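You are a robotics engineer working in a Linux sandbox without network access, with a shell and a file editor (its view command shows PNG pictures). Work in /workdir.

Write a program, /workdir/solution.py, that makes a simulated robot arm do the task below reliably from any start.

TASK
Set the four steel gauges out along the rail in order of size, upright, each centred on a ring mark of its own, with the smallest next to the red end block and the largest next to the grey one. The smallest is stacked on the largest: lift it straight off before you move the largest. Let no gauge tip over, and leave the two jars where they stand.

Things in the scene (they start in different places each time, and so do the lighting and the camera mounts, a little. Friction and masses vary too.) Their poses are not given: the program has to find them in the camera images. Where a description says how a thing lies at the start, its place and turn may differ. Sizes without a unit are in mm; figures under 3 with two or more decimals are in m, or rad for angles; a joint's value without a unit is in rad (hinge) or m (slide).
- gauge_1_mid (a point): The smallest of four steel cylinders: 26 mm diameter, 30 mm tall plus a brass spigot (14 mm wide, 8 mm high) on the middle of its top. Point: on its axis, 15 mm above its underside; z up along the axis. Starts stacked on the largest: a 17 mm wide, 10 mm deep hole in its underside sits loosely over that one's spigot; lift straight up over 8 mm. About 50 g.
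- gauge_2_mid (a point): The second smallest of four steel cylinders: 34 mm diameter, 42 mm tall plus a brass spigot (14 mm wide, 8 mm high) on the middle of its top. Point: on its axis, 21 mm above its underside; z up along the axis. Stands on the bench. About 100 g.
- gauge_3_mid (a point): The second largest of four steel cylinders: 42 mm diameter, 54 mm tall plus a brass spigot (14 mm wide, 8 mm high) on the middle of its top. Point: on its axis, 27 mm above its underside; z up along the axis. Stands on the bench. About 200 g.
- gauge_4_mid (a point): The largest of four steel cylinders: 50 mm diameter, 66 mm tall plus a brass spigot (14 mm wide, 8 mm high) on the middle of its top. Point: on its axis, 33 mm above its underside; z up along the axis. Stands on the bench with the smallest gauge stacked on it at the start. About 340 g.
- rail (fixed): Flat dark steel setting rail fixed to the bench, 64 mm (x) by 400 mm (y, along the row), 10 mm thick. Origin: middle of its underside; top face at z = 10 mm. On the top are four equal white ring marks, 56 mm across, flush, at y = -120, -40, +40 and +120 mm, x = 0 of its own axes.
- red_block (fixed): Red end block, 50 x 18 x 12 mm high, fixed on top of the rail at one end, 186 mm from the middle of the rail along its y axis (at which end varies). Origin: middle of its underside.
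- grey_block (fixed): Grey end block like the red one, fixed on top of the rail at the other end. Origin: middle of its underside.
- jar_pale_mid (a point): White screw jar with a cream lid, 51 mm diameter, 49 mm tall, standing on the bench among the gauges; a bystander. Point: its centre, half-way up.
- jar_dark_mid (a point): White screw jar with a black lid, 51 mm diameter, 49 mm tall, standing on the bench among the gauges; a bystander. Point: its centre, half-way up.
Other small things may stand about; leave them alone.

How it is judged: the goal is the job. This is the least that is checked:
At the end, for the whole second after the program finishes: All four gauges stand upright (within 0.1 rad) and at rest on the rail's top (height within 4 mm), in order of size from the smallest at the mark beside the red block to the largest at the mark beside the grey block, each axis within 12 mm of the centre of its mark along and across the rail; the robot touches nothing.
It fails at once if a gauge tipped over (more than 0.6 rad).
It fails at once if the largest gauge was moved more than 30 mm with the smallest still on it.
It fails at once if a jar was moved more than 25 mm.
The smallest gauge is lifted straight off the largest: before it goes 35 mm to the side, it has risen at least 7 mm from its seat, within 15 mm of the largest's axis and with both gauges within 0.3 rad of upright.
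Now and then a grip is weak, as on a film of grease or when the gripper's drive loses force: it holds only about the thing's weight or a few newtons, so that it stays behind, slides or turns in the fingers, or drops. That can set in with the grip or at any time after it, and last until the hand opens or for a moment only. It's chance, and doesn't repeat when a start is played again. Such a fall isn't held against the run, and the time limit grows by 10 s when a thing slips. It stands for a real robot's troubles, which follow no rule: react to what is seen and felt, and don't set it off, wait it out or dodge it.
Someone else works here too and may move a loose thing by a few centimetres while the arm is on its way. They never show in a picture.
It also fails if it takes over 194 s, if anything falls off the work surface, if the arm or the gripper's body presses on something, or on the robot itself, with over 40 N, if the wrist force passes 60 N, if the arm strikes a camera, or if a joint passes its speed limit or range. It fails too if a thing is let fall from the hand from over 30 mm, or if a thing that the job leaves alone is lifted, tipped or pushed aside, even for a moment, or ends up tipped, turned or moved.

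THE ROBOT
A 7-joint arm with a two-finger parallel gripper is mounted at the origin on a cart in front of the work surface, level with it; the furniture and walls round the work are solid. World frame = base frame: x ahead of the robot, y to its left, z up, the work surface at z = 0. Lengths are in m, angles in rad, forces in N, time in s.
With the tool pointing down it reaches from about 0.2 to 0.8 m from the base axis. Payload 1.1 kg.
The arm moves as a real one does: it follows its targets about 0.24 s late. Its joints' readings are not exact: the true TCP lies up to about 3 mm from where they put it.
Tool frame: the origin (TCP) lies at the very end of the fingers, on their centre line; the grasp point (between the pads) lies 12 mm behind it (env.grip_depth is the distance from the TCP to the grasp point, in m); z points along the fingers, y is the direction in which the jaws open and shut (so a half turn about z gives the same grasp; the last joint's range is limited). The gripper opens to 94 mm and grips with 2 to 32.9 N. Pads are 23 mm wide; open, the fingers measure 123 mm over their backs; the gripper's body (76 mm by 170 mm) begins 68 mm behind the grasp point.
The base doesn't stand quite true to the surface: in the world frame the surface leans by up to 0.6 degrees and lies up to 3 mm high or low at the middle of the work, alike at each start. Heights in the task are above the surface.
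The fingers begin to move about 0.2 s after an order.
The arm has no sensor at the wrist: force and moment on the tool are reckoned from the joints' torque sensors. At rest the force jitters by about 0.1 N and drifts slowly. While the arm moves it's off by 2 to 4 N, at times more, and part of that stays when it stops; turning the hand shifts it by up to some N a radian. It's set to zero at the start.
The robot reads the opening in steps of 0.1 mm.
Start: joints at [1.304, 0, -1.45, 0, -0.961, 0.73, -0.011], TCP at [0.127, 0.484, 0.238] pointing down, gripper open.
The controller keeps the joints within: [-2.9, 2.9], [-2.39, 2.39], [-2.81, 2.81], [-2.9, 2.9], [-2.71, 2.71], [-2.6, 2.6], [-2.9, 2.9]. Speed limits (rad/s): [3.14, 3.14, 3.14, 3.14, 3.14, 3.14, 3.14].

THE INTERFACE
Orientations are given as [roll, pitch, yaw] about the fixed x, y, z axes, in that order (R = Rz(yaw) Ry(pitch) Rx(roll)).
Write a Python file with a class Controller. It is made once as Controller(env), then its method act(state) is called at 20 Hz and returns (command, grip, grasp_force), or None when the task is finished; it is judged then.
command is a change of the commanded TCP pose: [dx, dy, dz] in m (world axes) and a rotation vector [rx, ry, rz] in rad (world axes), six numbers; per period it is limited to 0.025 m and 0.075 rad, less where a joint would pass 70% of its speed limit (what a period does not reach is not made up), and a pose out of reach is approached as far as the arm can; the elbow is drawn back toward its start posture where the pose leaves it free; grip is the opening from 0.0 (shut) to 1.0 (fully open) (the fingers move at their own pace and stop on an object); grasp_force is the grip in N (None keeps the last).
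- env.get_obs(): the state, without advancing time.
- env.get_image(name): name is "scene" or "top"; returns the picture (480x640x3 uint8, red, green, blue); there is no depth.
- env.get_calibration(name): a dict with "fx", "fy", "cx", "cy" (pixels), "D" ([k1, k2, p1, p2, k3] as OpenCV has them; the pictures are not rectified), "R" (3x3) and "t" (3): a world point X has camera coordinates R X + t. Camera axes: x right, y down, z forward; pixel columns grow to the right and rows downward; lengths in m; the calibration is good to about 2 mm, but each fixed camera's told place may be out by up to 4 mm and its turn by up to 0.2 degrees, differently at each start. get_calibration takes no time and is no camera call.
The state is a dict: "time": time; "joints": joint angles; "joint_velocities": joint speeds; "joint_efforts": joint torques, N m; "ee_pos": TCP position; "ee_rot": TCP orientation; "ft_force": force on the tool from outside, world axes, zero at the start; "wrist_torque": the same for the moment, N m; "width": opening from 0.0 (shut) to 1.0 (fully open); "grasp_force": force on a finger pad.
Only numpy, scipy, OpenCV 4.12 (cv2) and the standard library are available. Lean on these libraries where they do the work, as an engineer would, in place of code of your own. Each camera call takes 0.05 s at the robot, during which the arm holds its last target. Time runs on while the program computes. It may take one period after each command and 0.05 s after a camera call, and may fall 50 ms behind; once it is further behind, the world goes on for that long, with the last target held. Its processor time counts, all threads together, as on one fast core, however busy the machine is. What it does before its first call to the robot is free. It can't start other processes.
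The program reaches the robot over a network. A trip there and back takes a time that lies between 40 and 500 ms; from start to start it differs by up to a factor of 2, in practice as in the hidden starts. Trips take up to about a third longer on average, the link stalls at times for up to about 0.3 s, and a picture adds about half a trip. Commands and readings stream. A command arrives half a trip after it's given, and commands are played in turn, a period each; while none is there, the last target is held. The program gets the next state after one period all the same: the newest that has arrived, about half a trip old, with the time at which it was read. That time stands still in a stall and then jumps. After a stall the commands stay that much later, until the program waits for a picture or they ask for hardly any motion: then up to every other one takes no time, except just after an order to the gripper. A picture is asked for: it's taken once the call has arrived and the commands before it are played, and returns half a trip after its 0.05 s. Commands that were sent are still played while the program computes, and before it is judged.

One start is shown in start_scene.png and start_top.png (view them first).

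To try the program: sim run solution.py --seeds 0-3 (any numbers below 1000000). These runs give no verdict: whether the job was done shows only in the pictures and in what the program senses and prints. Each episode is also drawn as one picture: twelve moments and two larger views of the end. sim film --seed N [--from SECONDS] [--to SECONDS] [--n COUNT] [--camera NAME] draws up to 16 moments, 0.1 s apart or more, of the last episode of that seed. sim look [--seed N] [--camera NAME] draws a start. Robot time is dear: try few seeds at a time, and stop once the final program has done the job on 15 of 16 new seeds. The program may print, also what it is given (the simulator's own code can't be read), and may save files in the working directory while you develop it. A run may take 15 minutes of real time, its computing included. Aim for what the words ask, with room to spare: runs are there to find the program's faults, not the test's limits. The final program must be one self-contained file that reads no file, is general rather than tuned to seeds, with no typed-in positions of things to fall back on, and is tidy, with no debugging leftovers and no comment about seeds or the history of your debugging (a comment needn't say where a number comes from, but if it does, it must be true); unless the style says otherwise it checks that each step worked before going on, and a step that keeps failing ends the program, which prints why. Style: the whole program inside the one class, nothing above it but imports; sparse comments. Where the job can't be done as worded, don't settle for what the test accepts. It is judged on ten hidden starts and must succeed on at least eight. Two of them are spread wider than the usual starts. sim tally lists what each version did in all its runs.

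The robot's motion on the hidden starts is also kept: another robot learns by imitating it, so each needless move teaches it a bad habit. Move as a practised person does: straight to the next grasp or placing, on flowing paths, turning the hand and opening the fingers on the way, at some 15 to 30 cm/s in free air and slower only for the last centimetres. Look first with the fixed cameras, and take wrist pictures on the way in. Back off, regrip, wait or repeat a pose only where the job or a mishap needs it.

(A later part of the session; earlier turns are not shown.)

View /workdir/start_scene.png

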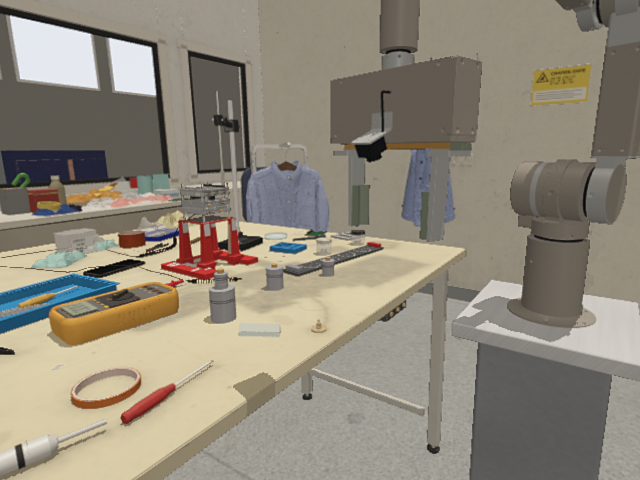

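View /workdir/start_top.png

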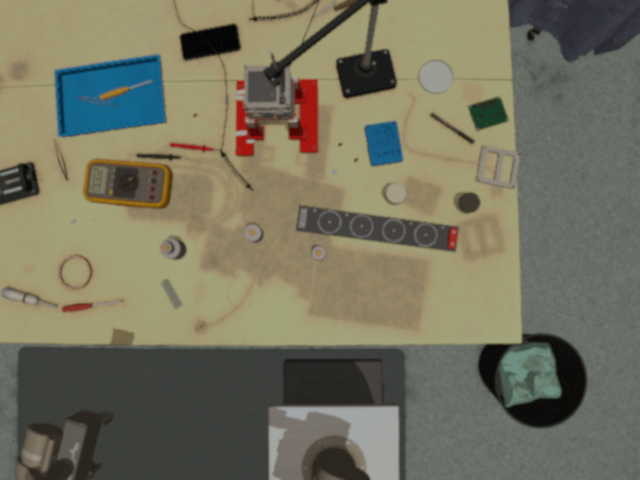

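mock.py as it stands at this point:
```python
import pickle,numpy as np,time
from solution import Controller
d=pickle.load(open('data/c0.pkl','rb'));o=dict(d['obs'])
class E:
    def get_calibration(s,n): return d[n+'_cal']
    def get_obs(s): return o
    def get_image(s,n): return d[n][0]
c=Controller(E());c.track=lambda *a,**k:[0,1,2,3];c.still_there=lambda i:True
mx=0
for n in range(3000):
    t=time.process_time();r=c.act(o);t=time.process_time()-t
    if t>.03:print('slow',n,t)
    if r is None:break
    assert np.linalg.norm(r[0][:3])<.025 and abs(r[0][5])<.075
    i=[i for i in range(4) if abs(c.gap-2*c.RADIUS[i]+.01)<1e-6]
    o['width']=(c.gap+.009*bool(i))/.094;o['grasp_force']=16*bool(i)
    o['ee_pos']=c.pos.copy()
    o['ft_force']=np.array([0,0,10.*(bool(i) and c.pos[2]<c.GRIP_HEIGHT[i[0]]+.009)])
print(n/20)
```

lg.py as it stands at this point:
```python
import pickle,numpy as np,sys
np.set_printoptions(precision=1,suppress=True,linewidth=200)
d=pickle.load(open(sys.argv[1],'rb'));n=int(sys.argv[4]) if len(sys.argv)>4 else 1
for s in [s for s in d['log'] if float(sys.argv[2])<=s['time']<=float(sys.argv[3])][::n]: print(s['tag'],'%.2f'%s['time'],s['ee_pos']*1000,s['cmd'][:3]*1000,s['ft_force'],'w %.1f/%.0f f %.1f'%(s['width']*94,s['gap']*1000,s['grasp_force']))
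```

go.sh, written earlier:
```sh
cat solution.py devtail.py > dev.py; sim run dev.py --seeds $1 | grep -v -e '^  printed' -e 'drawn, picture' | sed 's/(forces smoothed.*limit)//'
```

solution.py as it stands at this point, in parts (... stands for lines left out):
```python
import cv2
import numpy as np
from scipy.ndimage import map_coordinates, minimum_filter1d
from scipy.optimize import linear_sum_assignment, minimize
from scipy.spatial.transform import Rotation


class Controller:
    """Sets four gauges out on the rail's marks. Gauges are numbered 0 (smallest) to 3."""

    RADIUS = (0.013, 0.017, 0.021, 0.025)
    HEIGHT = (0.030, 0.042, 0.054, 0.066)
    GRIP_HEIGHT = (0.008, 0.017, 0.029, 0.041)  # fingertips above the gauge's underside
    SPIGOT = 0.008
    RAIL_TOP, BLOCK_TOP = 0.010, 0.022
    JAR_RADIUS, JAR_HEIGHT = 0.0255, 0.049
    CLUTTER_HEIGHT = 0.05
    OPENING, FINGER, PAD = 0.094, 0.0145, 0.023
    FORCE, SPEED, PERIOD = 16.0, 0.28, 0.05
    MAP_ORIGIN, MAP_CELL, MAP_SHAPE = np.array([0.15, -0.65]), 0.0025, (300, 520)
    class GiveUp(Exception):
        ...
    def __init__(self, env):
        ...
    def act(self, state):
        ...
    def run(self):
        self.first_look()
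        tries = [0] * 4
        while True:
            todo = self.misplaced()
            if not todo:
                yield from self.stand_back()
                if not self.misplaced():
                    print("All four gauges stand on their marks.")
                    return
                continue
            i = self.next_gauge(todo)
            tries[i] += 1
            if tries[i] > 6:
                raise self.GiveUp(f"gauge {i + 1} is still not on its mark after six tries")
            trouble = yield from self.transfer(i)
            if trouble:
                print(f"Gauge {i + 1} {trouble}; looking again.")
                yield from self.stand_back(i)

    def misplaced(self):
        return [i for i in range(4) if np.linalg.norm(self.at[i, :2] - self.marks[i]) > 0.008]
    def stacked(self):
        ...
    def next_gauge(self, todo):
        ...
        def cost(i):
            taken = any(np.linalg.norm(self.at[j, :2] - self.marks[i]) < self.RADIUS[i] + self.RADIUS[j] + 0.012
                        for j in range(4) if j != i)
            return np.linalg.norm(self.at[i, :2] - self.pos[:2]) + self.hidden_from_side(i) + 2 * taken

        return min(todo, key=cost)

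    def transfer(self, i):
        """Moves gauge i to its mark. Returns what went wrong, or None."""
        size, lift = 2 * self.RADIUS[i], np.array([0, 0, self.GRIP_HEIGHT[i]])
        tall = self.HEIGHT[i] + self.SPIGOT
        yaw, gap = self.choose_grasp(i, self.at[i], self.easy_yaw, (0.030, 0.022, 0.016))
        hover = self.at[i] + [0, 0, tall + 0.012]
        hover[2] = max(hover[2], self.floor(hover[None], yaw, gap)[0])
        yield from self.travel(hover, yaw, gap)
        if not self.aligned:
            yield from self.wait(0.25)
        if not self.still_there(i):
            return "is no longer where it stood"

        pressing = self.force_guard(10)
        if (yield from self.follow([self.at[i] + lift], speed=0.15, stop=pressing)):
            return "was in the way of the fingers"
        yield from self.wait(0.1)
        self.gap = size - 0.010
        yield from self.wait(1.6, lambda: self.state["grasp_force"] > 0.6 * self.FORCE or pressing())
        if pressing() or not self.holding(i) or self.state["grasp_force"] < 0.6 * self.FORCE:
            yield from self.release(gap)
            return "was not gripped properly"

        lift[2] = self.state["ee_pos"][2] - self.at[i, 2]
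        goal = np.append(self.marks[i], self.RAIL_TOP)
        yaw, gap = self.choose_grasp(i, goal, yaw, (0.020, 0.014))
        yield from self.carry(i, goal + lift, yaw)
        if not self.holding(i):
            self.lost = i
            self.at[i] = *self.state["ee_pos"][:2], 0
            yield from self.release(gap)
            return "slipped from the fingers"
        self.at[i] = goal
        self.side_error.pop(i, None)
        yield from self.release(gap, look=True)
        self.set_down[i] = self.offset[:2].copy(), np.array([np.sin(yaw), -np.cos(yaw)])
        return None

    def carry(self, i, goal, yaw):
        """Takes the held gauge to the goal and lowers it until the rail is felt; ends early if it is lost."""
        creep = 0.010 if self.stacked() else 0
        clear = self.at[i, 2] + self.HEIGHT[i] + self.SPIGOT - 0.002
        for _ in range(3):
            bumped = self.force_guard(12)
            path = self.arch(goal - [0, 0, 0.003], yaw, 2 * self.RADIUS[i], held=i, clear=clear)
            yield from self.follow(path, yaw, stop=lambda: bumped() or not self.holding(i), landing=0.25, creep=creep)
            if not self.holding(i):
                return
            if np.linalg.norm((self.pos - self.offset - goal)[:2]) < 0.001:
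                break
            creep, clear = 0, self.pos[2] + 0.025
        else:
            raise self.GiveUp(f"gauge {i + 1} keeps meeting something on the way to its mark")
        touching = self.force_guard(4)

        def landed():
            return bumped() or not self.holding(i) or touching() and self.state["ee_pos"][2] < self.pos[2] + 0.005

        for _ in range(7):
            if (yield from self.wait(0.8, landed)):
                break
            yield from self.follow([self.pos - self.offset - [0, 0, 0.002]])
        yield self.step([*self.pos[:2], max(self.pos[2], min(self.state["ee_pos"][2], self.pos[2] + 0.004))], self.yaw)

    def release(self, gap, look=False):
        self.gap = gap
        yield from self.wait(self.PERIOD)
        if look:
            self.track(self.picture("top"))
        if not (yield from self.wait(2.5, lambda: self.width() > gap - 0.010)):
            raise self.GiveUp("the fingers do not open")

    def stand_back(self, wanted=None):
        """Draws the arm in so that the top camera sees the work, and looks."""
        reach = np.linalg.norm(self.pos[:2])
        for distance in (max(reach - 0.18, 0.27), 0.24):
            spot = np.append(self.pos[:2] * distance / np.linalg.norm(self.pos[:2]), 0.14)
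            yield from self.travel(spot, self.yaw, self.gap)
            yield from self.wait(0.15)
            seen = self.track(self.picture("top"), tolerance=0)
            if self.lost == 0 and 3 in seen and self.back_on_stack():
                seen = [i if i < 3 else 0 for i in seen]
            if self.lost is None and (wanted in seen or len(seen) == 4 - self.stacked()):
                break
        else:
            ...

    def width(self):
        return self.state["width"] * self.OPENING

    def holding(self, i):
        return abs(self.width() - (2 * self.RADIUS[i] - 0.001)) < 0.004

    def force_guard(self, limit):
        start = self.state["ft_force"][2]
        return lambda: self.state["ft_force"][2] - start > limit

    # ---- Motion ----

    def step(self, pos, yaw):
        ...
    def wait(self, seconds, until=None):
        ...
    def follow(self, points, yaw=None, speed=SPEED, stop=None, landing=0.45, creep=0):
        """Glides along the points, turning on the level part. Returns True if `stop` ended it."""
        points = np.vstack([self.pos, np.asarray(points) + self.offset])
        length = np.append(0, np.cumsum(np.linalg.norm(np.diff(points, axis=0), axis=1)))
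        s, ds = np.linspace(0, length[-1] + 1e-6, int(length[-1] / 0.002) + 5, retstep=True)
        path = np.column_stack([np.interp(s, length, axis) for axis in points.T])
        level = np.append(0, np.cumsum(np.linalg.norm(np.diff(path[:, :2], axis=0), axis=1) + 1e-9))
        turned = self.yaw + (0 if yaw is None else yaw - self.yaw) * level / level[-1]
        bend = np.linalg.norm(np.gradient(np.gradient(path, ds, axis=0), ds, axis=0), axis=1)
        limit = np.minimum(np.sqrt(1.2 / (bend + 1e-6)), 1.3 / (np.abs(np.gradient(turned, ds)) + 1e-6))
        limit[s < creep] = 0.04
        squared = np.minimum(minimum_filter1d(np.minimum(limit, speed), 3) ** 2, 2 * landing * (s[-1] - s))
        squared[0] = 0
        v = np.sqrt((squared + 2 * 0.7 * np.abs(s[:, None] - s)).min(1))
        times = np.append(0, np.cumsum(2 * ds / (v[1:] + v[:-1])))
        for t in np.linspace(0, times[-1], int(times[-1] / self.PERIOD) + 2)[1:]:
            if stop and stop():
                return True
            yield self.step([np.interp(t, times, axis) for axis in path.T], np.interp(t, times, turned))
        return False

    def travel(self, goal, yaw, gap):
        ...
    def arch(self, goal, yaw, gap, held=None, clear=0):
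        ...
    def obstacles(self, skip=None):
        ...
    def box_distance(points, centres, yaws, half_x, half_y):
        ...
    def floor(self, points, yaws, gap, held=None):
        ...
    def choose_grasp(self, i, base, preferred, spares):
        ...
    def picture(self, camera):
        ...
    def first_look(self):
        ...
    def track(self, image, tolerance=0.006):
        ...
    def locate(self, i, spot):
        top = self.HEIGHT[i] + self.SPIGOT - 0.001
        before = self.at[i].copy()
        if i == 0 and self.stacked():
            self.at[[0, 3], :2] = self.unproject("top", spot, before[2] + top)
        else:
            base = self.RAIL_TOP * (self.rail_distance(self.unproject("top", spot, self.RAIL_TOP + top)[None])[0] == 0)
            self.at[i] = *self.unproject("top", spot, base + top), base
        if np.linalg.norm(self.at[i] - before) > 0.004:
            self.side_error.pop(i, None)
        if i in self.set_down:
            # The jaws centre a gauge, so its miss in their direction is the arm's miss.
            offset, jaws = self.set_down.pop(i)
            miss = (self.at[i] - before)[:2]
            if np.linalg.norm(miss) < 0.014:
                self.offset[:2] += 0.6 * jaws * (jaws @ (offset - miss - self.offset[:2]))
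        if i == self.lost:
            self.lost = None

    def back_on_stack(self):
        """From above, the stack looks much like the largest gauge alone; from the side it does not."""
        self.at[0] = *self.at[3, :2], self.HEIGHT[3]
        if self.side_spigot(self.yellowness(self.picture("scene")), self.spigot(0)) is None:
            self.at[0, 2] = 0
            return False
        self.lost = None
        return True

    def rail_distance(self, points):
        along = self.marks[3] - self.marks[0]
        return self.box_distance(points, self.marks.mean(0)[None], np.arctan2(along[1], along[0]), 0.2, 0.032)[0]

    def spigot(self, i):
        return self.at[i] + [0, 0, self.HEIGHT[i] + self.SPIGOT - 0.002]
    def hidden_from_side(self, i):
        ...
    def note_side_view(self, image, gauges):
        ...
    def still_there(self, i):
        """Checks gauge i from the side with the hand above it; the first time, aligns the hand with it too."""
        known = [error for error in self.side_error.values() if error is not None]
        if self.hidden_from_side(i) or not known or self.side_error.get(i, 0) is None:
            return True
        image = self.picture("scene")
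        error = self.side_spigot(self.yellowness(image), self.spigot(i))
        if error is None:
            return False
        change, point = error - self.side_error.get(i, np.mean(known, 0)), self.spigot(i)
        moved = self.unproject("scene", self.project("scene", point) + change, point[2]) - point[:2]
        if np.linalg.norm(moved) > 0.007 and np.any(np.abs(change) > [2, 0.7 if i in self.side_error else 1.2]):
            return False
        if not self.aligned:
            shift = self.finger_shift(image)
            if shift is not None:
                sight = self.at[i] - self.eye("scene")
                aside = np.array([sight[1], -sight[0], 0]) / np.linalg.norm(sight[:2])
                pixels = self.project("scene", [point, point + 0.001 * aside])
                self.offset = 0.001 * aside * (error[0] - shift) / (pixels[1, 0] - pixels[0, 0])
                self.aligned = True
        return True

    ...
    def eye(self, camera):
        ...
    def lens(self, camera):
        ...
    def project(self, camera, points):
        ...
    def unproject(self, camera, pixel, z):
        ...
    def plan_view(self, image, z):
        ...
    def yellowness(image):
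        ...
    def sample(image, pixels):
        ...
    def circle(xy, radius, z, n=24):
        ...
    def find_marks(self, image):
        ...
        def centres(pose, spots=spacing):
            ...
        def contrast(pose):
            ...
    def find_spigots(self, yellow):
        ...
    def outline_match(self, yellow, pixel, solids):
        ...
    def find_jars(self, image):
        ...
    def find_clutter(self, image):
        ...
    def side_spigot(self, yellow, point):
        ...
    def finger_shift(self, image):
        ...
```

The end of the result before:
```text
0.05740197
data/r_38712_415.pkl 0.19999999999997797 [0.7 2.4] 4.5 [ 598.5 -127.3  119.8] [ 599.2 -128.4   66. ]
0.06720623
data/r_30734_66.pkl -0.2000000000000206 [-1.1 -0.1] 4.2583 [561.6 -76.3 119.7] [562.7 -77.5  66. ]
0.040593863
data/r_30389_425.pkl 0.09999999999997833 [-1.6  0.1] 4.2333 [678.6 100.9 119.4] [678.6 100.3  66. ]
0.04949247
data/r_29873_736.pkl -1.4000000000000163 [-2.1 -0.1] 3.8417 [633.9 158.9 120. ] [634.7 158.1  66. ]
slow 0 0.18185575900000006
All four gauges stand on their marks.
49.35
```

```bash
cd /workdir; python3 - <<'E'
s=open('solution.py').read()
a=s.index("        self.at[0] = *self.at[3, :2], self.HEIGHT[3]");b=s.index("    def rail_distance")
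s=s[:a]+'''        top = self.spigot(3)[2] + self.HEIGHT[0]
        xy = self.unproject("top", self.project("top", self.spigot(3)), top)
        if self.side_spigot(self.yellowness(self.picture("scene")), [*xy, top]) is None:
            return False
        self.at[0], self.at[3, :2], self.lost = (*xy, self.HEIGHT[3]), xy, None
        return True

'''+s[b:]
open('solution.py','w').write(s)
E
python3 mock.py && bash go.sh 2,4,6,7,8,9
```

```text
slow 0 0.17399534800000005
All four gauges stand on their marks.
49.35
seed 2: ran (29.72 s, 0.17 s of it while the program computed)
  peaks : {'wrist_N': 15.63, 'joint_speed': 0.31}; upsets: ['gauge_2 was moved 19 mm at 13.1 s']
    data/r_38712_379.pkl
    14.3 MOVED 1 [541.95 223.17   0.  ] [16.67 -9.26  0.  ]
    All four gauges stand on their marks.
    28.4 final err mm [1.6 0.8] [ 0.9 -0.2] [2.  0.3] [1.7 1.2] offset [-4.63 -2.86] q7 -0.01 1.77
seed 4: ran (38.45 s, 0.23 s of it while the program computed)
  peaks : {'wrist_N': 8.78, 'joint_speed': 0.27}
    data/r_30389_208.pkl
    15.8 MOVED 0 [ 449.63 -135.56   10.  ] [ 3.63 10.26  0.  ]
    All four gauges stand on their marks.
    37.0 final err mm [-2.9 -2.3] [-2.2 -1.1] [3.7 0.9] [-4.2 -1.4] offset [1.93 2.08] q7 -0.01 1.06
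seed 6: ran (33.65 s, 0.18 s of it while the program computed)
  peaks : {'wrist_N': 10.29, 'joint_speed': 0.26}
    data/r_706_602.pkl
    All four gauges stand on their marks.
    32.3 final err mm [1.6 1.6] [-0.2 -1.3] [1.4 0.3] [2.5 2.3] offset [-1.36 -0.44] q7 -0.01 1.38
seed 7: ran (40.81 s, 0.12 s of it while the program computed)
  peaks : {'wrist_N': 12.26, 'joint_speed': 0.26}
    data/r_7214_50.pkl
    17.7 trouble 1 is no longer where it stood
    Gauge 2 is no longer where it stood; looking again.
    21.2 trouble 1 is no longer where it stood
    Gauge 2 is no longer where it stood; looking again.
    24.6 trouble 1 is no longer where it stood
    Gauge 2 is no longer where it stood; looking again.
    28.1 trouble 1 is no longer where it stood
    Gauge 2 is no longer where it stood; looking again.
    31.5 trouble 1 is no longer where it stood
    Gauge 2 is no longer where it stood; looking again.
    37.0 WEAK carry 1 force 0.0 width 30.6 32.8
    37.5 trouble 1 slipped from the fingers
    Gauge 2 slipped from the fingers; looking again.
    Giving up: gauge 2 is still not on its mark after six tries
    39.4 final err mm [2.8 1.9] [229.4 147.7] [0. 0.] [158.3 109.9] offset [-0.36 -0.42] q7 -0.01 1.15
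seed 8: ran (35.12 s, 0.19 s of it while the program computed)
  peaks : {'wrist_N': 10.91, 'joint_speed': 0.29}; upsets: ['gauge_2 was moved 16 mm at 16.0 s']
    data/r_28342_516.pkl
    9.3 WEAK carry 0 force 6.6 width 24.4 24.6
    17.0 MOVED 1 [ 614.75 -260.57    0.  ] [ 9.08 13.    0.  ]
    All four gauges stand on their marks.
    33.7 final err mm [-1.6  2.6] [1.7 0.3] [1.2 1.7] [-1.   2.8] offset [0.74 0.55] q7 -0.01 1.17
seed 9: ran (31.97 s, 0.17 s of it while the program computed)
  peaks : {'wrist_N': 10.77, 'joint_speed': 0.26}; upsets: ['gauge_2 was moved 22 mm at 8.3 s']
    data/r_32186_608.pkl
    10.0 MOVED 1 [682.62 100.67   0.  ] [-19.2  -10.74   0.  ]
    All four gauges stand on their marks.
    30.6 final err mm [2.9 0.5] [-0.2  0.2] [1.3 1.4] [-0.6  0.1] offset [-5.25 -3.23] q7 -0.01 1.26
6 run
```

```bash
cd /workdir; cat > v6.py <<'E'
import pickle,numpy as np,cv2,sys
from solution import Controller
np.set_printoptions(precision=2,suppress=True,linewidth=200)
d=pickle.load(open(sys.argv[1],'rb'));c=Controller.__new__(Controller);c.cal=d['cal'];i=int(sys.argv[2]);V=[];cam0=sys.argv[3]
for cam,im,o,tag,at in d['pics'][1:]:
    if cam!=cam0:continue
    c.at=at;p=c.project(cam,c.spigot(i)).round();Y=c.yellowness(im)
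    print(tag,'%.1f'%o['time'],c.side_spigot(Y,c.spigot(i)) if cam=='scene' else at[i])
    V.append(np.vstack([cv2.resize(cv2.getRectSubPix(x,(41,41),tuple(p)),None,fx=5,fy=5,interpolation=0) for x in(im[...,::-1].copy(),cv2.cvtColor(np.clip(Y*300+50,0,255).astype(np.uint8),8))]))
cv2.imwrite('pics/%s.png'%('S' if cam0=='scene' else 'T'),np.hstack(V[:9]))
E
python3 v6.py data/r_7214_50.pkl 1 scene;python3 v6.py data/r_30389_208.pkl 0 top; python3 lg.py data/r_7214_50.pkl 35.9 37.3; python3 lg.py data/r_28342_516.pkl 5 10.2 2
```

View /workdir/pics/S.png

View /workdir/pics/T.png

```text
 0.6 [1.26 0.38]
t0 3.5 [1.3  0.44]
t2 11.0 [1.31 0.33]
t1 17.7 [1.11 1.12]
t1 19.7 [1.24 0.39]
t1 21.2 [1.21 1.13]
t1 23.1 [1.32 0.38]
t1 24.6 [1.14 1.13]
t1 26.6 [1.25 0.37]
t1 28.1 [1.17 1.14]
t1 30.0 [1.31 0.38]
t1 31.5 [1.18 1.13]
t1 33.5 [1.29 0.42]
t1 35.0 [1.18 1.09]
r1 39.4 [1.37 0.32]
r0 9.4 [ 0.45 -0.14  0.01]
r2 15.8 [ 0.45 -0.14  0.01]
r0 20.7 [ 0.45 -0.14  0.01]
r3 27.6 [ 0.45 -0.14  0.01]
r1 35.0 [ 0.45 -0.14  0.01]
r1 37.0 [ 0.45 -0.14  0.01]
t1 35.90 [671.9 180.2  21.5] [671.7 180.4  17. ] [-1.2 -3.2  0.6] w 64.0/24 f 0.0
t1 35.94 [672.  180.3  20.5] [671.7 180.4  17. ] [-1.5 -2.3 -0.6] w 64.0/24 f 0.0
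t1 35.99 [672.1 180.3  19.8] [671.7 180.4  17. ] [-1.4 -1.9 -0.7] w 64.0/24 f 0.0
t1 36.04 [672.2 180.3  19.4] [671.7 180.4  17. ] [-2.  -2.2 -0.3] w 63.7/24 f 0.0
t1 36.09 [672.2 180.3  19.1] [671.7 180.4  17. ] [-1.4 -2.3 -0.4] w 58.3/24 f 0.0
t1 36.14 [672.2 180.3  18.9] [671.7 180.4  17. ] [-1.4 -2.5  0. ] w 49.8/24 f 0.0
t1 36.19 [672.2 180.3  18.6] [671.7 180.4  17. ] [-1.1 -2.3 -0. ] w 40.2/24 f 0.0
c1 36.24 [672.2 180.3  18.5] [671.7 180.4  18.3] [-1.1 -2.5  0.7] w 32.4/24 f 16.0
c1 36.30 [672.2 180.3  18.5] [671.7 180.4  20.5] [-1.2 -2.6  1.2] w 32.4/24 f 16.0
c1 36.34 [672.2 180.3  18.5] [671.7 180.4  24.8] [-1.8 -2.6  1.5] w 32.4/24 f 16.0
c1 36.40 [672.3 180.3  18.5] [671.7 180.4  30.8] [-2.  -2.6  1.4] w 32.4/24 f 16.0
c1 36.44 [672.4 180.4  18.5] [671.7 180.4  38.5] [-1.7 -2.7  0.5] w 32.7/24 f 5.1
c1 36.50 [672.4 180.4  18.5] [671.7 180.4  45.4] [-1.6 -2.7  0.5] w 32.7/24 f 2.1
c1 36.54 [672.4 180.4  18.5] [671.2 180.1  50.8] [-1.6 -2.7  0.5] w 32.8/24 f 1.9
c1 36.59 [672.4 180.4  18.5] [668.6 178.4  54.8] [-1.6 -2.7  0.4] w 32.8/24 f 1.9
c1 36.64 [672.4 180.4  18.5] [663.9 175.4  57.9] [-1.5 -2.7  0.3] w 32.8/24 f 1.9
c1 36.69 [671.5 180.1  18.5] [657.3 171.2  60. ] [-0.3 -1.7  0.6] w 32.8/24 f 1.9
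c1 36.74 [668.9 179.5  18.9] [649.1 166.   61.2] [-0.4 -2.4 -0.8] w 32.8/24 f 1.9
c1 36.80 [666.9 178.9  22.9] [639.4 159.8  61.8] [-2.6 -1.4 -0.9] w 32.8/24 f 1.9
c1 36.84 [667.1 179.   28. ] [628.2 152.6  61.7] [-3.2 -3.2 -1. ] w 32.7/24 f 1.9
c1 36.89 [667.8 179.2  35.1] [616.4 145.1  61.3] [-1.7 -3.   0.4] w 32.7/24 f 1.9
c1 36.94 [667.9 179.2  42.8] [604.7 137.7  61. ] [-0.4 -1.3 -1.1] w 30.6/24 f 0.0
r1 37.00 [667.  178.9  52.4] [604.7 137.7  61. ] [-1.3 -1.5  0.3] w 25.9/54 f 0.0
r1 37.04 [664.1 178.1  57.3] [604.7 137.7  61. ] [-0.7 -2.6  0.7] w 24.8/54 f 0.0
r1 37.10 [657.6 175.   61.4] [604.7 137.7  61. ] [ 0.4 -0.1 -0.3] w 24.2/54 f 0.0
r1 37.14 [651.4 171.3  63. ] [604.7 137.7  61. ] [ 1.3 -1.2 -0.8] w 24.1/54 f 0.0
r1 37.20 [641.2 164.9  64.3] [604.7 137.7  61. ] [ 0.1 -2.6 -0.9] w 24.1/54 f 0.0
r1 37.24 [633.5 160.   65. ] [604.7 137.7  61. ] [-0.8 -3.   1. ] w 24.0/54 f 0.0
r1 37.30 [624.4 154.2  65.9] [604.7 137.7  61. ] [-2.3 -3.4  0.9] w 24.0/54 f 0.0
t0 5.04 [705.   48.9 118.5] [706.9  50.3  78.6] [-0.3  6.7  1. ] w 55.9/56 f 0.0
t0 5.13 [706.3  49.  116.8] [707.1  50.5  74.9] [0.4 5.9 0.8] w 55.9/56 f 0.0
t0 5.24 [709.1  49.1 110.1] [707.2  50.6  74. ] [0.8 5.6 1.8] w 55.9/56 f 0.0
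t0 5.34 [708.2  49.1  98. ] [707.2  50.6  74. ] [-0.1  4.6 -0.4] w 55.9/16 f 0.0
t0 5.44 [707.2  49.   87.2] [707.2  50.6  74. ] [1.1 6.  1.7] w 55.9/16 f 0.0
t0 5.54 [707.1  49.   80.6] [707.2  50.6  74. ] [ 0.8  7.1 -0.5] w 55.9/16 f 0.0
t0 5.64 [707.3  49.   77.5] [707.2  50.6  74. ] [ 0.9  6.7 -0.8] w 55.9/16 f 0.0
t0 5.74 [707.6  49.   76.3] [707.2  50.6  74. ] [ 0.5  6.  -1.1] w 55.7/16 f 0.0
t0 5.84 [707.7  49.   75.8] [707.2  50.6  74. ] [ 0.7  5.7 -1.1] w 41.8/16 f 0.0
c0 5.94 [707.7  49.   75.5] [707.2  50.6  75. ] [0.4 5.5 0.7] w 24.4/16 f 17.6
c0 6.04 [707.7  49.   75.5] [707.2  50.6  77.9] [0.3 5.4 0.7] w 24.4/16 f 17.6
c0 6.13 [707.7  49.   75.5] [707.2  50.6  81.9] [0.2 5.4 0.7] w 24.4/16 f 17.6
c0 6.24 [707.9  49.2  75.5] [707.2  50.6  85.8] [0.8 4.9 0.4] w 24.4/16 f 17.6
c0 6.34 [707.8  50.2  75.5] [707.2  50.6  93.3] [0.3 6.2 1. ] w 24.4/16 f 17.6
c0 6.44 [707.7  50.7  75.5] [706.8  50.5 104.1] [0.8 5.6 0.6] w 24.4/16 f 17.6
c0 6.54 [706.6  51.   75.5] [699.6  49.  109.3] [0.9 4.8 0.4] w 24.4/16 f 17.6
c0 6.64 [705.   50.9  76.4] [684.8  46.  108.9] [ 0.9  4.6 -1.9] w 24.4/16 f 17.6
c0 6.74 [704.4  50.9  81.6] [663.9  41.8 104.1] [ 1.4  5.7 -2.2] w 24.4/16 f 17.6
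c0 6.84 [705.   50.9  92.1] [638.3  36.6  96.5] [ 1.2  5.5 -2.3] w 24.4/16 f 17.6
c0 6.94 [703.8  50.8 104.3] [612.3  31.4  88.8] [ 1.9  5.8 -1.7] w 24.4/16 f 17.6
c0 7.04 [695.9  50.3 111. ] [586.6  26.2  81.2] [ 0.9  7.9 -1.5] w 24.6/16 f 6.8
c0 7.13 [681.8  49.4 110.4] [562.7  21.3  74.1] [1.  4.9 0.5] w 24.6/16 f 6.6
c0 7.24 [659.6  47.3 105.9] [541.   16.9  67.6] [ 1.8  5.7 -1.6] w 24.6/16 f 6.6
c0 7.34 [636.3  42.7 100.1] [521.7  13.   61.9] [1.  4.9 1.2] w 24.6/16 f 6.6
c0 7.44 [611.9  37.5  93.4] [504.7   9.6  56.5] [ 0.8  6.2 -0.2] w 24.6/16 f 6.6
c0 7.53 [589.6  32.7  87.1] [490.4   6.7  50.6] [ 0.5  5.5 -0.4] w 24.6/16 f 6.6
c0 7.63 [566.6  27.8  80.3] [479.2   4.4  43.9] [ 0.5  7.5 -0.1] w 24.6/16 f 6.6
c0 7.73 [545.3  23.2  73.9] [472.3   3.   35.7] [ 1.5  6.4 -0. ] w 24.6/16 f 6.6
c0 7.84 [524.9  18.9  67.4] [471.5   2.9  27.4] [-0.5  5.5 -0.1] w 24.6/16 f 6.6
c0 7.94 [508.6  15.4  61.4] [471.5   2.9  21.4] [ 1.2  5.2 -0.8] w 24.6/16 f 6.6
c0 8.03 [496.1  12.7  55.5] [471.5   2.9  18. ] [-0.2  5.1  0.1] w 24.6/16 f 6.6
c0 8.14 [485.4  10.5  47.5] [471.5   2.9  16.5] [ 1.3  4.8 -1.1] w 24.6/16 f 6.6
c0 8.24 [478.2   8.5  38.7] [471.5   2.9  16.5] [ 1.9  6.9 -1.6] w 24.6/16 f 6.6
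c0 8.34 [474.3   6.4  31.5] [471.5   2.9  16.5] [ 0.9  5.9 -1.1] w 24.6/16 f 6.6
c0 8.44 [474.3   5.   27.5] [471.5   2.9  16.5] [ 0.8  6.4 -0.2] w 24.6/16 f 6.6
c0 8.54 [473.5   4.1  23.5] [471.5   2.9  16.5] [0.1 6.4 0.7] w 24.6/16 f 6.6
c0 8.64 [472.6   3.6  20.5] [471.5   2.9  16.5] [0.6 5.3 0.1] w 24.6/16 f 6.6
c0 8.74 [472.1   3.4  18.9] [471.5   2.9  16.5] [0.6 6.5 0. ] w 24.6/16 f 6.6
c0 8.84 [472.    3.3  18.2] [471.5   2.9  16.5] [0.4 6.5 1.7] w 24.6/16 f 6.7
c0 8.94 [472.1   3.3  18.1] [471.5   2.9  16.5] [0.2 7.  2.3] w 24.6/16 f 6.7
c0 9.03 [472.2   3.3  18. ] [471.5   2.9  14.9] [0.7 6.6 2.3] w 24.6/16 f 6.7
c0 9.13 [472.3   3.3  18. ] [471.5   2.9  14.5] [0.9 6.4 2.6] w 24.6/16 f 6.7
c0 9.23 [472.4   3.3  17.9] [471.5   2.9  14.5] [1.1 6.1 3.5] w 24.6/16 f 6.9
r0 9.34 [472.4   3.3  17.7] [471.5   2.9  17.7] [0.5 6.4 4.8] w 24.6/46 f 6.8
r0 9.78 [471.    3.3  15.1] [471.5   2.9  17.7] [ 0.1  7.7 -1. ] w 28.0/46 f 0.0
t2 9.88 [470.7   3.3  15.1] [471.5   2.9  19. ] [ 0.2  8.  -1.2] w 41.7/46 f 0.0
t2 9.98 [470.4   3.3  15.1] [471.5   2.9  25.3] [ 0.2  7.7 -1.1] w 45.5/46 f 0.0
t2 10.07 [470.2   3.3  15.1] [471.5   2.9  38.6] [-0.4  7.7 -1. ] w 45.9/46 f 0.0
t2 10.18 [470.1   3.3  15.4] [471.5   2.9  55.5] [-0.2  7.6 -0.6] w 46.0/46 f 0.0
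```

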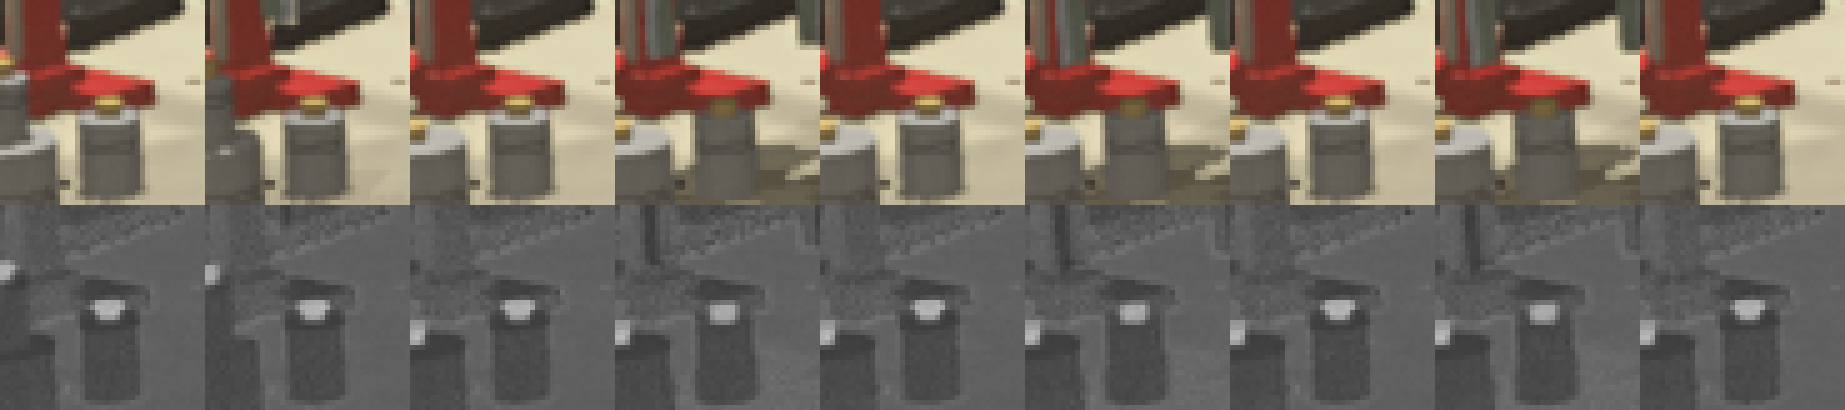

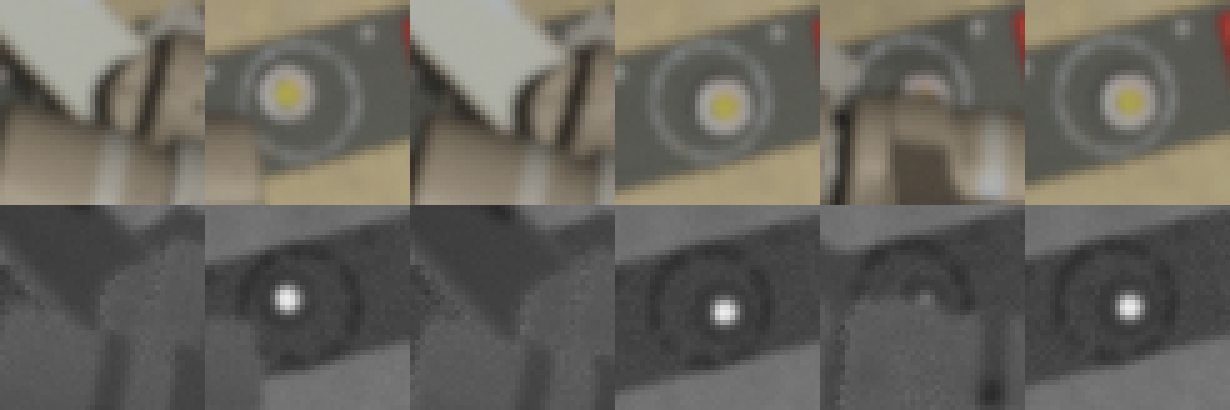

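```bash
cd /workdir; python3 lg.py data/r_30389_208.pkl 4.6 10.2 2; sim film --seed 4 --from 4.8 --to 10.2 --n 16 --camera scene
```

```text
t0 4.64 [679.7 100.9 116.9] [681.7 103.1  78.6] [2.6 3.7 0.6] w 55.9/56 f 0.0
t0 4.74 [683.  101.4 112.5] [682.  103.3  74.9] [3.7 4.5 2.4] w 55.9/56 f 0.0
t0 4.84 [683.2 101.4 102. ] [682.1 103.4  74. ] [2.7 4.1 1. ] w 55.9/56 f 0.0
t0 4.94 [682.2 101.3  90.3] [682.1 103.4  74. ] [ 2.4  4.7 -0.1] w 55.9/16 f 0.0
t0 5.04 [682.  101.2  82.3] [682.1 103.4  74. ] [ 3.   4.5 -0.6] w 55.9/16 f 0.0
t0 5.14 [682.2 101.3  78.2] [682.1 103.4  74. ] [ 2.3  5.3 -1.3] w 55.9/16 f 0.0
t0 5.24 [682.6 101.3  76.6] [682.1 103.4  74. ] [ 3.1  4.5 -0.2] w 55.9/16 f 0.0
t0 5.34 [682.7 101.3  75.9] [682.1 103.4  74. ] [3.2 4.2 0.4] w 47.7/16 f 0.0
t0 5.44 [682.8 101.3  75.6] [682.1 103.4  74. ] [3.2 4.9 0.5] w 28.9/16 f 0.0
c0 5.54 [682.7 101.9  75.5] [682.1 103.4  76. ] [3.2 3.8 1.5] w 24.4/16 f 17.4
c0 5.64 [682.7 102.9  75.5] [682.1 103.4  79.9] [3.  4.3 0.8] w 24.4/16 f 17.4
c0 5.74 [682.7 103.5  75.5] [682.1 103.4  83.9] [3.1 3.6 1.1] w 24.4/16 f 17.4
c0 5.84 [682.7 103.6  75.5] [682.1 103.4  88.7] [2.9 3.4 1.1] w 24.4/16 f 17.4
c0 5.94 [682.6 103.6  75.5] [682.1 103.4  99.2] [3.3 3.4 1. ] w 24.4/16 f 17.4
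c0 6.04 [681.2 103.6  75.5] [679.9 101.2 107.8] [ 4.4  4.5 -0.5] w 24.4/16 f 17.4
c0 6.14 [679.4 103.5  77.1] [671.6  92.6 110.8] [ 4.4  3.3 -2.6] w 24.4/16 f 17.4
c0 6.24 [679.3 103.6  84.3] [658.1  78.8 109.3] [3.8 4.3 0.4] w 24.4/16 f 17.4
c0 6.34 [679.9 103.7  95.4] [640.5  60.6 104.3] [3.3 1.8 0. ] w 24.4/16 f 17.4
c0 6.44 [678.5 103.3 107.1] [621.6  41.2  98.5] [ 3.1  5.1 -0. ] w 24.4/16 f 17.4
c0 6.54 [671.2  96.2 112.6] [602.8  21.8  92.8] [3.1 4.3 0.7] w 24.4/16 f 17.4
c0 6.64 [658.5  82.8 111.6] [584.    2.5  87. ] [ 3.3  2.4 -0.4] w 24.4/16 f 17.4
c0 6.74 [643.   66.2 108.3] [565.2 -16.9  81.3] [4.2 4.1 0.4] w 24.4/16 f 17.4
c0 6.85 [624.4  46.2 103.4] [546.4 -36.3  75.5] [ 3.9  3.3 -1. ] w 24.4/16 f 17.4
c0 6.94 [608.   28.7  98.7] [528.3 -55.   70. ] [ 3.3  4.  -0.2] w 24.4/16 f 17.4
c0 7.05 [588.2   7.6  92.7] [511.7 -72.   64.9] [ 3.5  4.5 -0. ] w 24.4/16 f 17.4
c0 7.14 [571.2 -10.3  87.5] [496.8 -87.4  60.4] [ 4.5  3.8 -0.3] w 24.4/16 f 17.4
c0 7.24 [552.9 -29.6  81.8] [ 483.6 -101.    56.3] [3.1 4.3 0.6] w 24.4/16 f 17.4
c0 7.34 [535.4 -48.   76.4] [ 472.2 -112.7   51.9] [ 3.1  5.5 -1.1] w 24.4/16 f 17.4
c0 7.44 [519.  -65.1  71.3] [ 462.7 -122.5   46.7] [ 2.5  3.4 -0.6] w 24.4/16 f 17.4
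c0 7.54 [504.1 -80.6  66.6] [ 455.7 -129.7   40. ] [ 3.6  4.  -1.2] w 24.4/16 f 17.4
c0 7.64 [490.9 -94.4  62. ] [ 453.  -132.4   31.4] [ 2.1  4.3 -0.7] w 24.4/16 f 17.4
c0 7.74 [ 479.5 -106.5   57.1] [ 453.  -132.4   24.1] [ 3.8  4.7 -0.8] w 24.4/16 f 17.4
c0 7.84 [ 469.1 -117.1   50.2] [ 453.  -132.4   19.3] [ 4.6  4.7 -0.7] w 24.4/16 f 17.4
c0 7.95 [ 459.3 -124.7   41. ] [ 453.  -132.4   17.3] [ 3.2  5.5 -0.3] w 24.4/16 f 17.4
c0 8.04 [ 455.6 -128.4   35. ] [ 453.  -132.4   16.5] [ 3.7  5.5 -1.6] w 24.4/16 f 17.4
c0 8.14 [ 455.6 -130.9   30.4] [ 453.  -132.4   16.5] [ 3.7  4.3 -1.1] w 24.4/16 f 17.4
c0 8.24 [ 454.6 -131.6   25. ] [ 453.  -132.4   16.5] [ 4.5  5.9 -0.6] w 24.4/16 f 17.4
c0 8.34 [ 453.7 -131.8   21.1] [ 453.  -132.4   16.5] [3.  5.3 0.1] w 24.4/16 f 17.4
c0 8.44 [ 453.4 -131.9   19.1] [ 453.  -132.4   16.5] [ 3.4  5.6 -0.5] w 24.4/16 f 17.4
c0 8.54 [ 453.4 -132.    18.2] [ 453.  -132.4   16.5] [ 3.8  5.2 -0.7] w 24.4/16 f 17.4
c0 8.65 [ 453.3 -132.    17.8] [ 453.  -132.4   16.5] [ 3.8  4.3 -0.6] w 24.4/16 f 17.4
c0 8.74 [ 453.4 -132.    17.7] [ 453.  -132.4   16.5] [3.6 4.3 0.3] w 24.4/16 f 17.4
c0 8.84 [ 453.5 -132.1   17.7] [ 453.  -132.4   15.9] [ 3.6  3.7 -0.3] w 24.4/16 f 17.4
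c0 8.95 [ 453.7 -132.1   17.7] [ 453.  -132.4   14.5] [ 3.7  3.5 -0.3] w 24.4/16 f 17.4
c0 9.04 [ 453.8 -132.2   17.7] [ 453.  -132.4   14.5] [ 3.6  3.6 -0.5] w 24.4/16 f 17.4
r0 9.14 [ 453.8 -132.2   17.6] [ 453.  -132.4   17.6] [3.  3.6 4.8] w 24.4/46 f 17.5
r0 9.47 [ 453.8 -132.2   17.6] [ 453.  -132.4   17.6] [1.6 4.  8.6] w 24.4/46 f 17.6
t2 9.57 [ 453.8 -132.2   17.5] [ 453.  -132.4   18.9] [3.  3.1 2. ] w 37.0/46 f 1.1
t2 9.67 [ 453.6 -132.2   17.5] [ 453.  -132.4   25.3] [4.  3.4 2.2] w 44.9/46 f 1.1
t2 9.77 [ 453.4 -132.1   17.5] [ 453.  -132.4   38.8] [4.  3.  1.9] w 45.9/46 f 1.2
t2 9.87 [ 453.1 -132.    17.5] [ 453.  -132.4   55.7] [4.9 3.  2.4] w 46.0/46 f 1.5
t2 9.97 [ 451.5 -131.5   18. ] [ 454.6 -132.9   66.9] [ 5.5  3.1 -0.7] w 46.0/46 f 0.2
t2 10.07 [ 447.8 -130.4   23.4] [ 465.1 -136.    74.1] [ 2.6  4.7 -1.4] w 46.0/46 f 0.0
t2 10.17 [ 449.6 -130.9   37.4] [ 483.7 -141.5   78.5] [3.1 3.8 0.6] w 46.0/72 f 0.0
picture: /workdir/pics/part_0_4.png
```

```bash
cd /workdir; cat > v7.py <<'E'
import pickle,numpy as np,cv2,sys,glob
from solution import Controller
np.set_printoptions(precision=2,suppress=True,linewidth=200)
R=[]
for f in glob.glob('data/r_*'):
    d=pickle.load(open(f,'rb'));c=Controller.__new__(Controller);c.cal=d['cal'];P=[p for p in d['pics'] if p[0]=='scene']
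    if len(P)<2:continue
    done=set()
    for cam,im,o,tag,at in P[1:]:
        if tag[0]!='t' or tag in done:continue
        done.add(tag);i=int(tag[1]);at0=P[0][4]
        if np.linalg.norm(at[i]-at0[i])>.004:continue
        c.at=at0;j=i%3;e0=c.side_spigot(c.yellowness(P[0][1]),c.spigot(j));p0=c.project('scene',c.spigot(j))
        c.at=at;e=c.side_spigot(c.yellowness(im),c.spigot(i))
        if e is None or e0 is None: print(f,tag,e,e0);continue
        l=lambda im,p:c.sample(im.mean(2),p[None])[0]
        R.append([i,*(e-e0),l(im,c.project('scene',c.spigot(i))+e)/l(P[0][1],p0+e0)])
R=np.array(R);print(R[np.argsort(R[:,3])].T)
E
python3 v7.py
```

```text
[[ 1.    2.    0.    1.    1.    3.    0.    0.    2.    2.    2.    3.    0.    2.    0.    3.    3.    2.    1.    0.    0.    2.    0.    2.    3.    2.    3.    2.    3.    0.    3.    0.  ]
 [-0.15  0.01  0.    0.11 -0.02  0.18 -0.01  0.24  0.01  0.07  0.14 -0.04 -0.07 -0.05  0.05  1.24  0.15 -0.11  0.2   0.07  0.07 -0.15  0.    0.08 -0.03 -0.    0.23 -0.07  0.32  0.19  0.35  0.18]
 [ 0.74  0.25  0.22  0.62  0.67  0.19  0.52  0.06  0.35  0.33  0.14  0.58  0.49  0.33  0.25  0.36 -0.18  0.05  0.1   0.55  0.55  0.09  0.    0.25  0.46  0.04  0.43  0.03  0.02 -0.15  0.1  -0.18]
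 [ 0.59  0.66  0.7   0.7   0.71  0.72  0.73  0.74  0.74  0.75  0.77  0.77  0.78  0.78  0.79  0.81  0.9   0.9   0.9   0.92  0.92  0.92  0.92  0.95  0.97  0.97  0.97  0.98  0.98  0.99  0.99  0.99]]
```

```bash
cd /workdir; python3 - <<'E'
s=open('solution.py').read()
def rep(a,b):
    global s
    assert s.count(a)==1,a
    s=s.replace(a,b)
def block(a,b,new):
    global s
    i=s.index(a);j=s.index(b,i) if b else len(s)
    s=s[:i]+new+s[j:]
rep("(0.008, 0.017, 0.029, 0.041)","(0.013, 0.017, 0.029, 0.041)")
block("    def transfer","    def release",'''    def transfer(self, i):
        """Moves gauge i to its mark. Returns what went wrong, or None."""
        yaw, gap = self.choose_grasp(i, self.at[i], self.easy_yaw, (0.030, 0.022, 0.016))
        hover = self.at[i] + [0, 0, self.HEIGHT[i] + self.SPIGOT + 0.012]
        hover[2] = max(hover[2], self.floor(hover[None], yaw, gap)[0])
        yield from self.travel(hover, yaw, gap)
        if not self.aligned:
            yield from self.wait(0.25)
        if not self.still_there(i):
            return "seems to have been moved"

        grasp = self.at[i] + [0, 0, self.GRIP_HEIGHT[i]]
        goal = np.append(self.marks[i], self.RAIL_TOP)
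        goal_yaw, goal_gap = self.choose_grasp(i, goal, yaw, (0.020, 0.014))
        pressing = self.force_guard(12)
        if (yield from self.follow([grasp], speed=0.15, stop=pressing)):
            return "was in the way of the fingers"
        yield from self.wait(0.1)
        for _ in range(3):
            self.gap = 2 * self.RADIUS[i] - 0.010
            yield from self.wait(1.4, lambda: self.firm() or pressing())
            if pressing() or not self.holding(i):
                yield from self.release(gap)
                return "was not gripped properly"
            height = self.state["ee_pos"][2] - self.at[i, 2]
            if self.firm() and (yield from self.carry(i, goal + [0, 0, height], goal_yaw)):
                break
            print(f"The grip on gauge {i + 1} is weak; gripping again.")
            yield from self.follow([grasp])
            yield from self.wait(0.4)
            yield from self.release(goal_gap)
        else:
            return "cannot be gripped firmly"

        if not self.holding(i):
            self.lost, self.at[i] = i, (*self.state["ee_pos"][:2], 0)
            yield from self.wait(self.PERIOD)
            self.gap = gap
            return "slipped from the fingers"
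        self.at[i] = goal
        self.side_error.pop(i, None)
        yield from self.release(goal_gap, look=True)
        self.set_down[i] = self.offset[:2].copy(), np.array([np.sin(goal_yaw), -np.cos(goal_yaw)])
        return None

    def carry(self, i, goal, yaw):
        """Carries the gauge until the rail is felt or the gauge is lost. False if the grip weakens at lift-off."""
        start, creep = self.pos.copy(), 0.010
        clear = self.at[i, 2] + self.HEIGHT[i] + self.SPIGOT - 0.002

        def false_start():
            return not self.firm() and np.linalg.norm(self.pos - start) < 0.015

        for _ in range(3):
            bumped = self.force_guard(12)
            path = self.arch(goal - [0, 0, 0.003], yaw, 2 * self.RADIUS[i], held=i, clear=clear)
            yield from self.follow(path, yaw, landing=0.25, creep=creep,
                                   stop=lambda: false_start() or bumped() or not self.holding(i))
            arrived = np.linalg.norm(self.pos - self.offset - path[-1]) < 1e-4
            if not self.holding(i):
                return True
            if false_start() and not arrived:
                return False
            if np.linalg.norm((self.pos - self.offset - goal)[:2]) < 0.001:
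                break
            creep, clear = 0, self.pos[2] + 0.025
        else:
            raise self.GiveUp(f"gauge {i + 1} keeps meeting something on the way to its mark")

        touching = self.force_guard(3)

        def landed():
            return bumped() or not self.holding(i) or touching() and self.state["ee_pos"][2] < self.pos[2] + 0.007

        yield from self.follow([self.pos - self.offset - [0, 0, 0.012]], speed=0.004, stop=landed)
        relief = np.clip(self.state["ee_pos"][2] - self.pos[2], 0, 0.005)
        yield self.step(self.pos + [0, 0, relief], self.yaw)
        return True

''')
rep('''    def force_guard''','''    def firm(self):
        return self.state["grasp_force"] > 0.6 * self.FORCE

    def force_guard''')
rep('''            trouble = yield from self.transfer(i)
''','''            before = self.at[i].copy()
            trouble = yield from self.transfer(i)
''')
rep('''stand_back(i)
''','''stand_back(i)
                if self.aligned and np.linalg.norm(self.at[i] - before) < 0.003:
                    self.side_error[i] = None
''')
rep('''        change, point = error - self.side_error.get(i, np.mean(known, 0)), self.spigot(i)
''','''        # The hand's shadow makes the brass show a little lower.
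        change, point = error - self.side_error.get(i, np.mean(known, 0)) - [0, 0.27], self.spigot(i)
''')
rep("0.7 if i in self.side_error else 1.2","0.75 if i in self.side_error else 1.2")
rep("        v = np.sqrt((squared","        v = np.sqrt((squared")
open('solution.py','w').write(s)
E
python3 mock.py && bash go.sh 10-17
```

```text
slow 0 0.200615035
slow 591 0.03001361200000008
All four gauges stand on their marks.
38.0
seed 10: ran (32.53 s, 0.19 s of it while the program computed)
  peaks : {'wrist_N': 10.04, 'joint_speed': 0.29}
    data/r_16663_620.pkl
    All four gauges stand on their marks.
    31.1 final err mm [ 0.4 -0.1] [-0.1 -0. ] [-0.1 -1. ] [0.3 0.8] offset [-2.01 -1.05] q7 -0.54 1.2
seed 11: ran (32.39 s, 0.18 s of it while the program computed)
  peaks : {'wrist_N': 10.79, 'joint_speed': 0.25}
    data/r_19156_902.pkl
    All four gauges stand on their marks.
    31.0 final err mm [1.7 2. ] [0.6 1.4] [1.2 0.1] [1.3 1.8] offset [2.66 2.51] q7 -0.01 1.44
seed 12: ran (33.62 s, 0.18 s of it while the program computed)
  peaks : {'wrist_N': 15.14, 'joint_speed': 0.28}
    data/r_1162_414.pkl
    All four gauges stand on their marks.
    32.2 final err mm [-0.4  1.1] [ 2.4 -1.7] [0.7 0.5] [1.9 1.9] offset [-3.12 -3.42] q7 -0.01 1.33
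seed 13: ran (32.58 s, 0.16 s of it while the program computed)
  peaks : {'wrist_N': 10.68, 'joint_speed': 0.28}; upsets: ['gauge_2 was moved 32 mm at 2.8 s']
    data/r_39409_834.pkl
    8.9 MOVED 1 [606.75 161.86   0.  ] [-17.64 -26.95   0.  ]
    All four gauges stand on their marks.
    31.2 final err mm [0.9 1.2] [1.7 0.9] [2.1 0.3] [0.3 0.3] offset [-2.16 -2.34] q7 -0.01 1.26
seed 14: ran (32.76 s, 0.12 s of it while the program computed)
  peaks : {'wrist_N': 8.59, 'joint_speed': 0.27}
    data/r_39333_557.pkl
    All four gauges stand on their marks.
    31.4 final err mm [2.3 0.8] [2.6 0.1] [ 1.3 -1. ] [0.9 0.4] offset [-1.78 -1.03] q7 -0.01 1.27
seed 15: ran (32.59 s, 0.18 s of it while the program computed)
  peaks : {'wrist_N': 9.82, 'joint_speed': 0.25}
    data/r_33259_834.pkl
    All four gauges stand on their marks.
    31.2 final err mm [2.  2.1] [2.  1.1] [-0.6 -0.5] [0.5 0. ] offset [-1.44 -1.33] q7 -0.01 1.25
seed 16: ran (35.29 s, 0.17 s of it while the program computed)
  peaks : {'wrist_N': 10.17, 'joint_speed': 0.54}; upsets: ['gauge_2 was moved 20 mm at 2.8 s']
    data/r_26096_284.pkl
    The grip on gauge 1 is weak; gripping again.
    10.2 MOVED 1 [563.74  76.56   0.  ] [19.63 -3.81  0.  ]
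    All four gauges stand on their marks.
    33.9 final err mm [0.1 2.2] [ 1.5 -1.5] [ 2.1 -0. ] [1.2 1.4] offset [0.74 2.7 ] q7 -0.68 1.2
seed 17: ran (33.12 s, 0.13 s of it while the program computed)
  peaks : {'wrist_N': 11.25, 'joint_speed': 0.29}
    data/r_36012_522.pkl
    All four gauges stand on their marks.
    31.7 final err mm [0.7 1.7] [1.7 0.1] [1.2 1. ] [-1.1  0.5] offset [0.35 0.18] q7 -0.04 1.24
8 run
```

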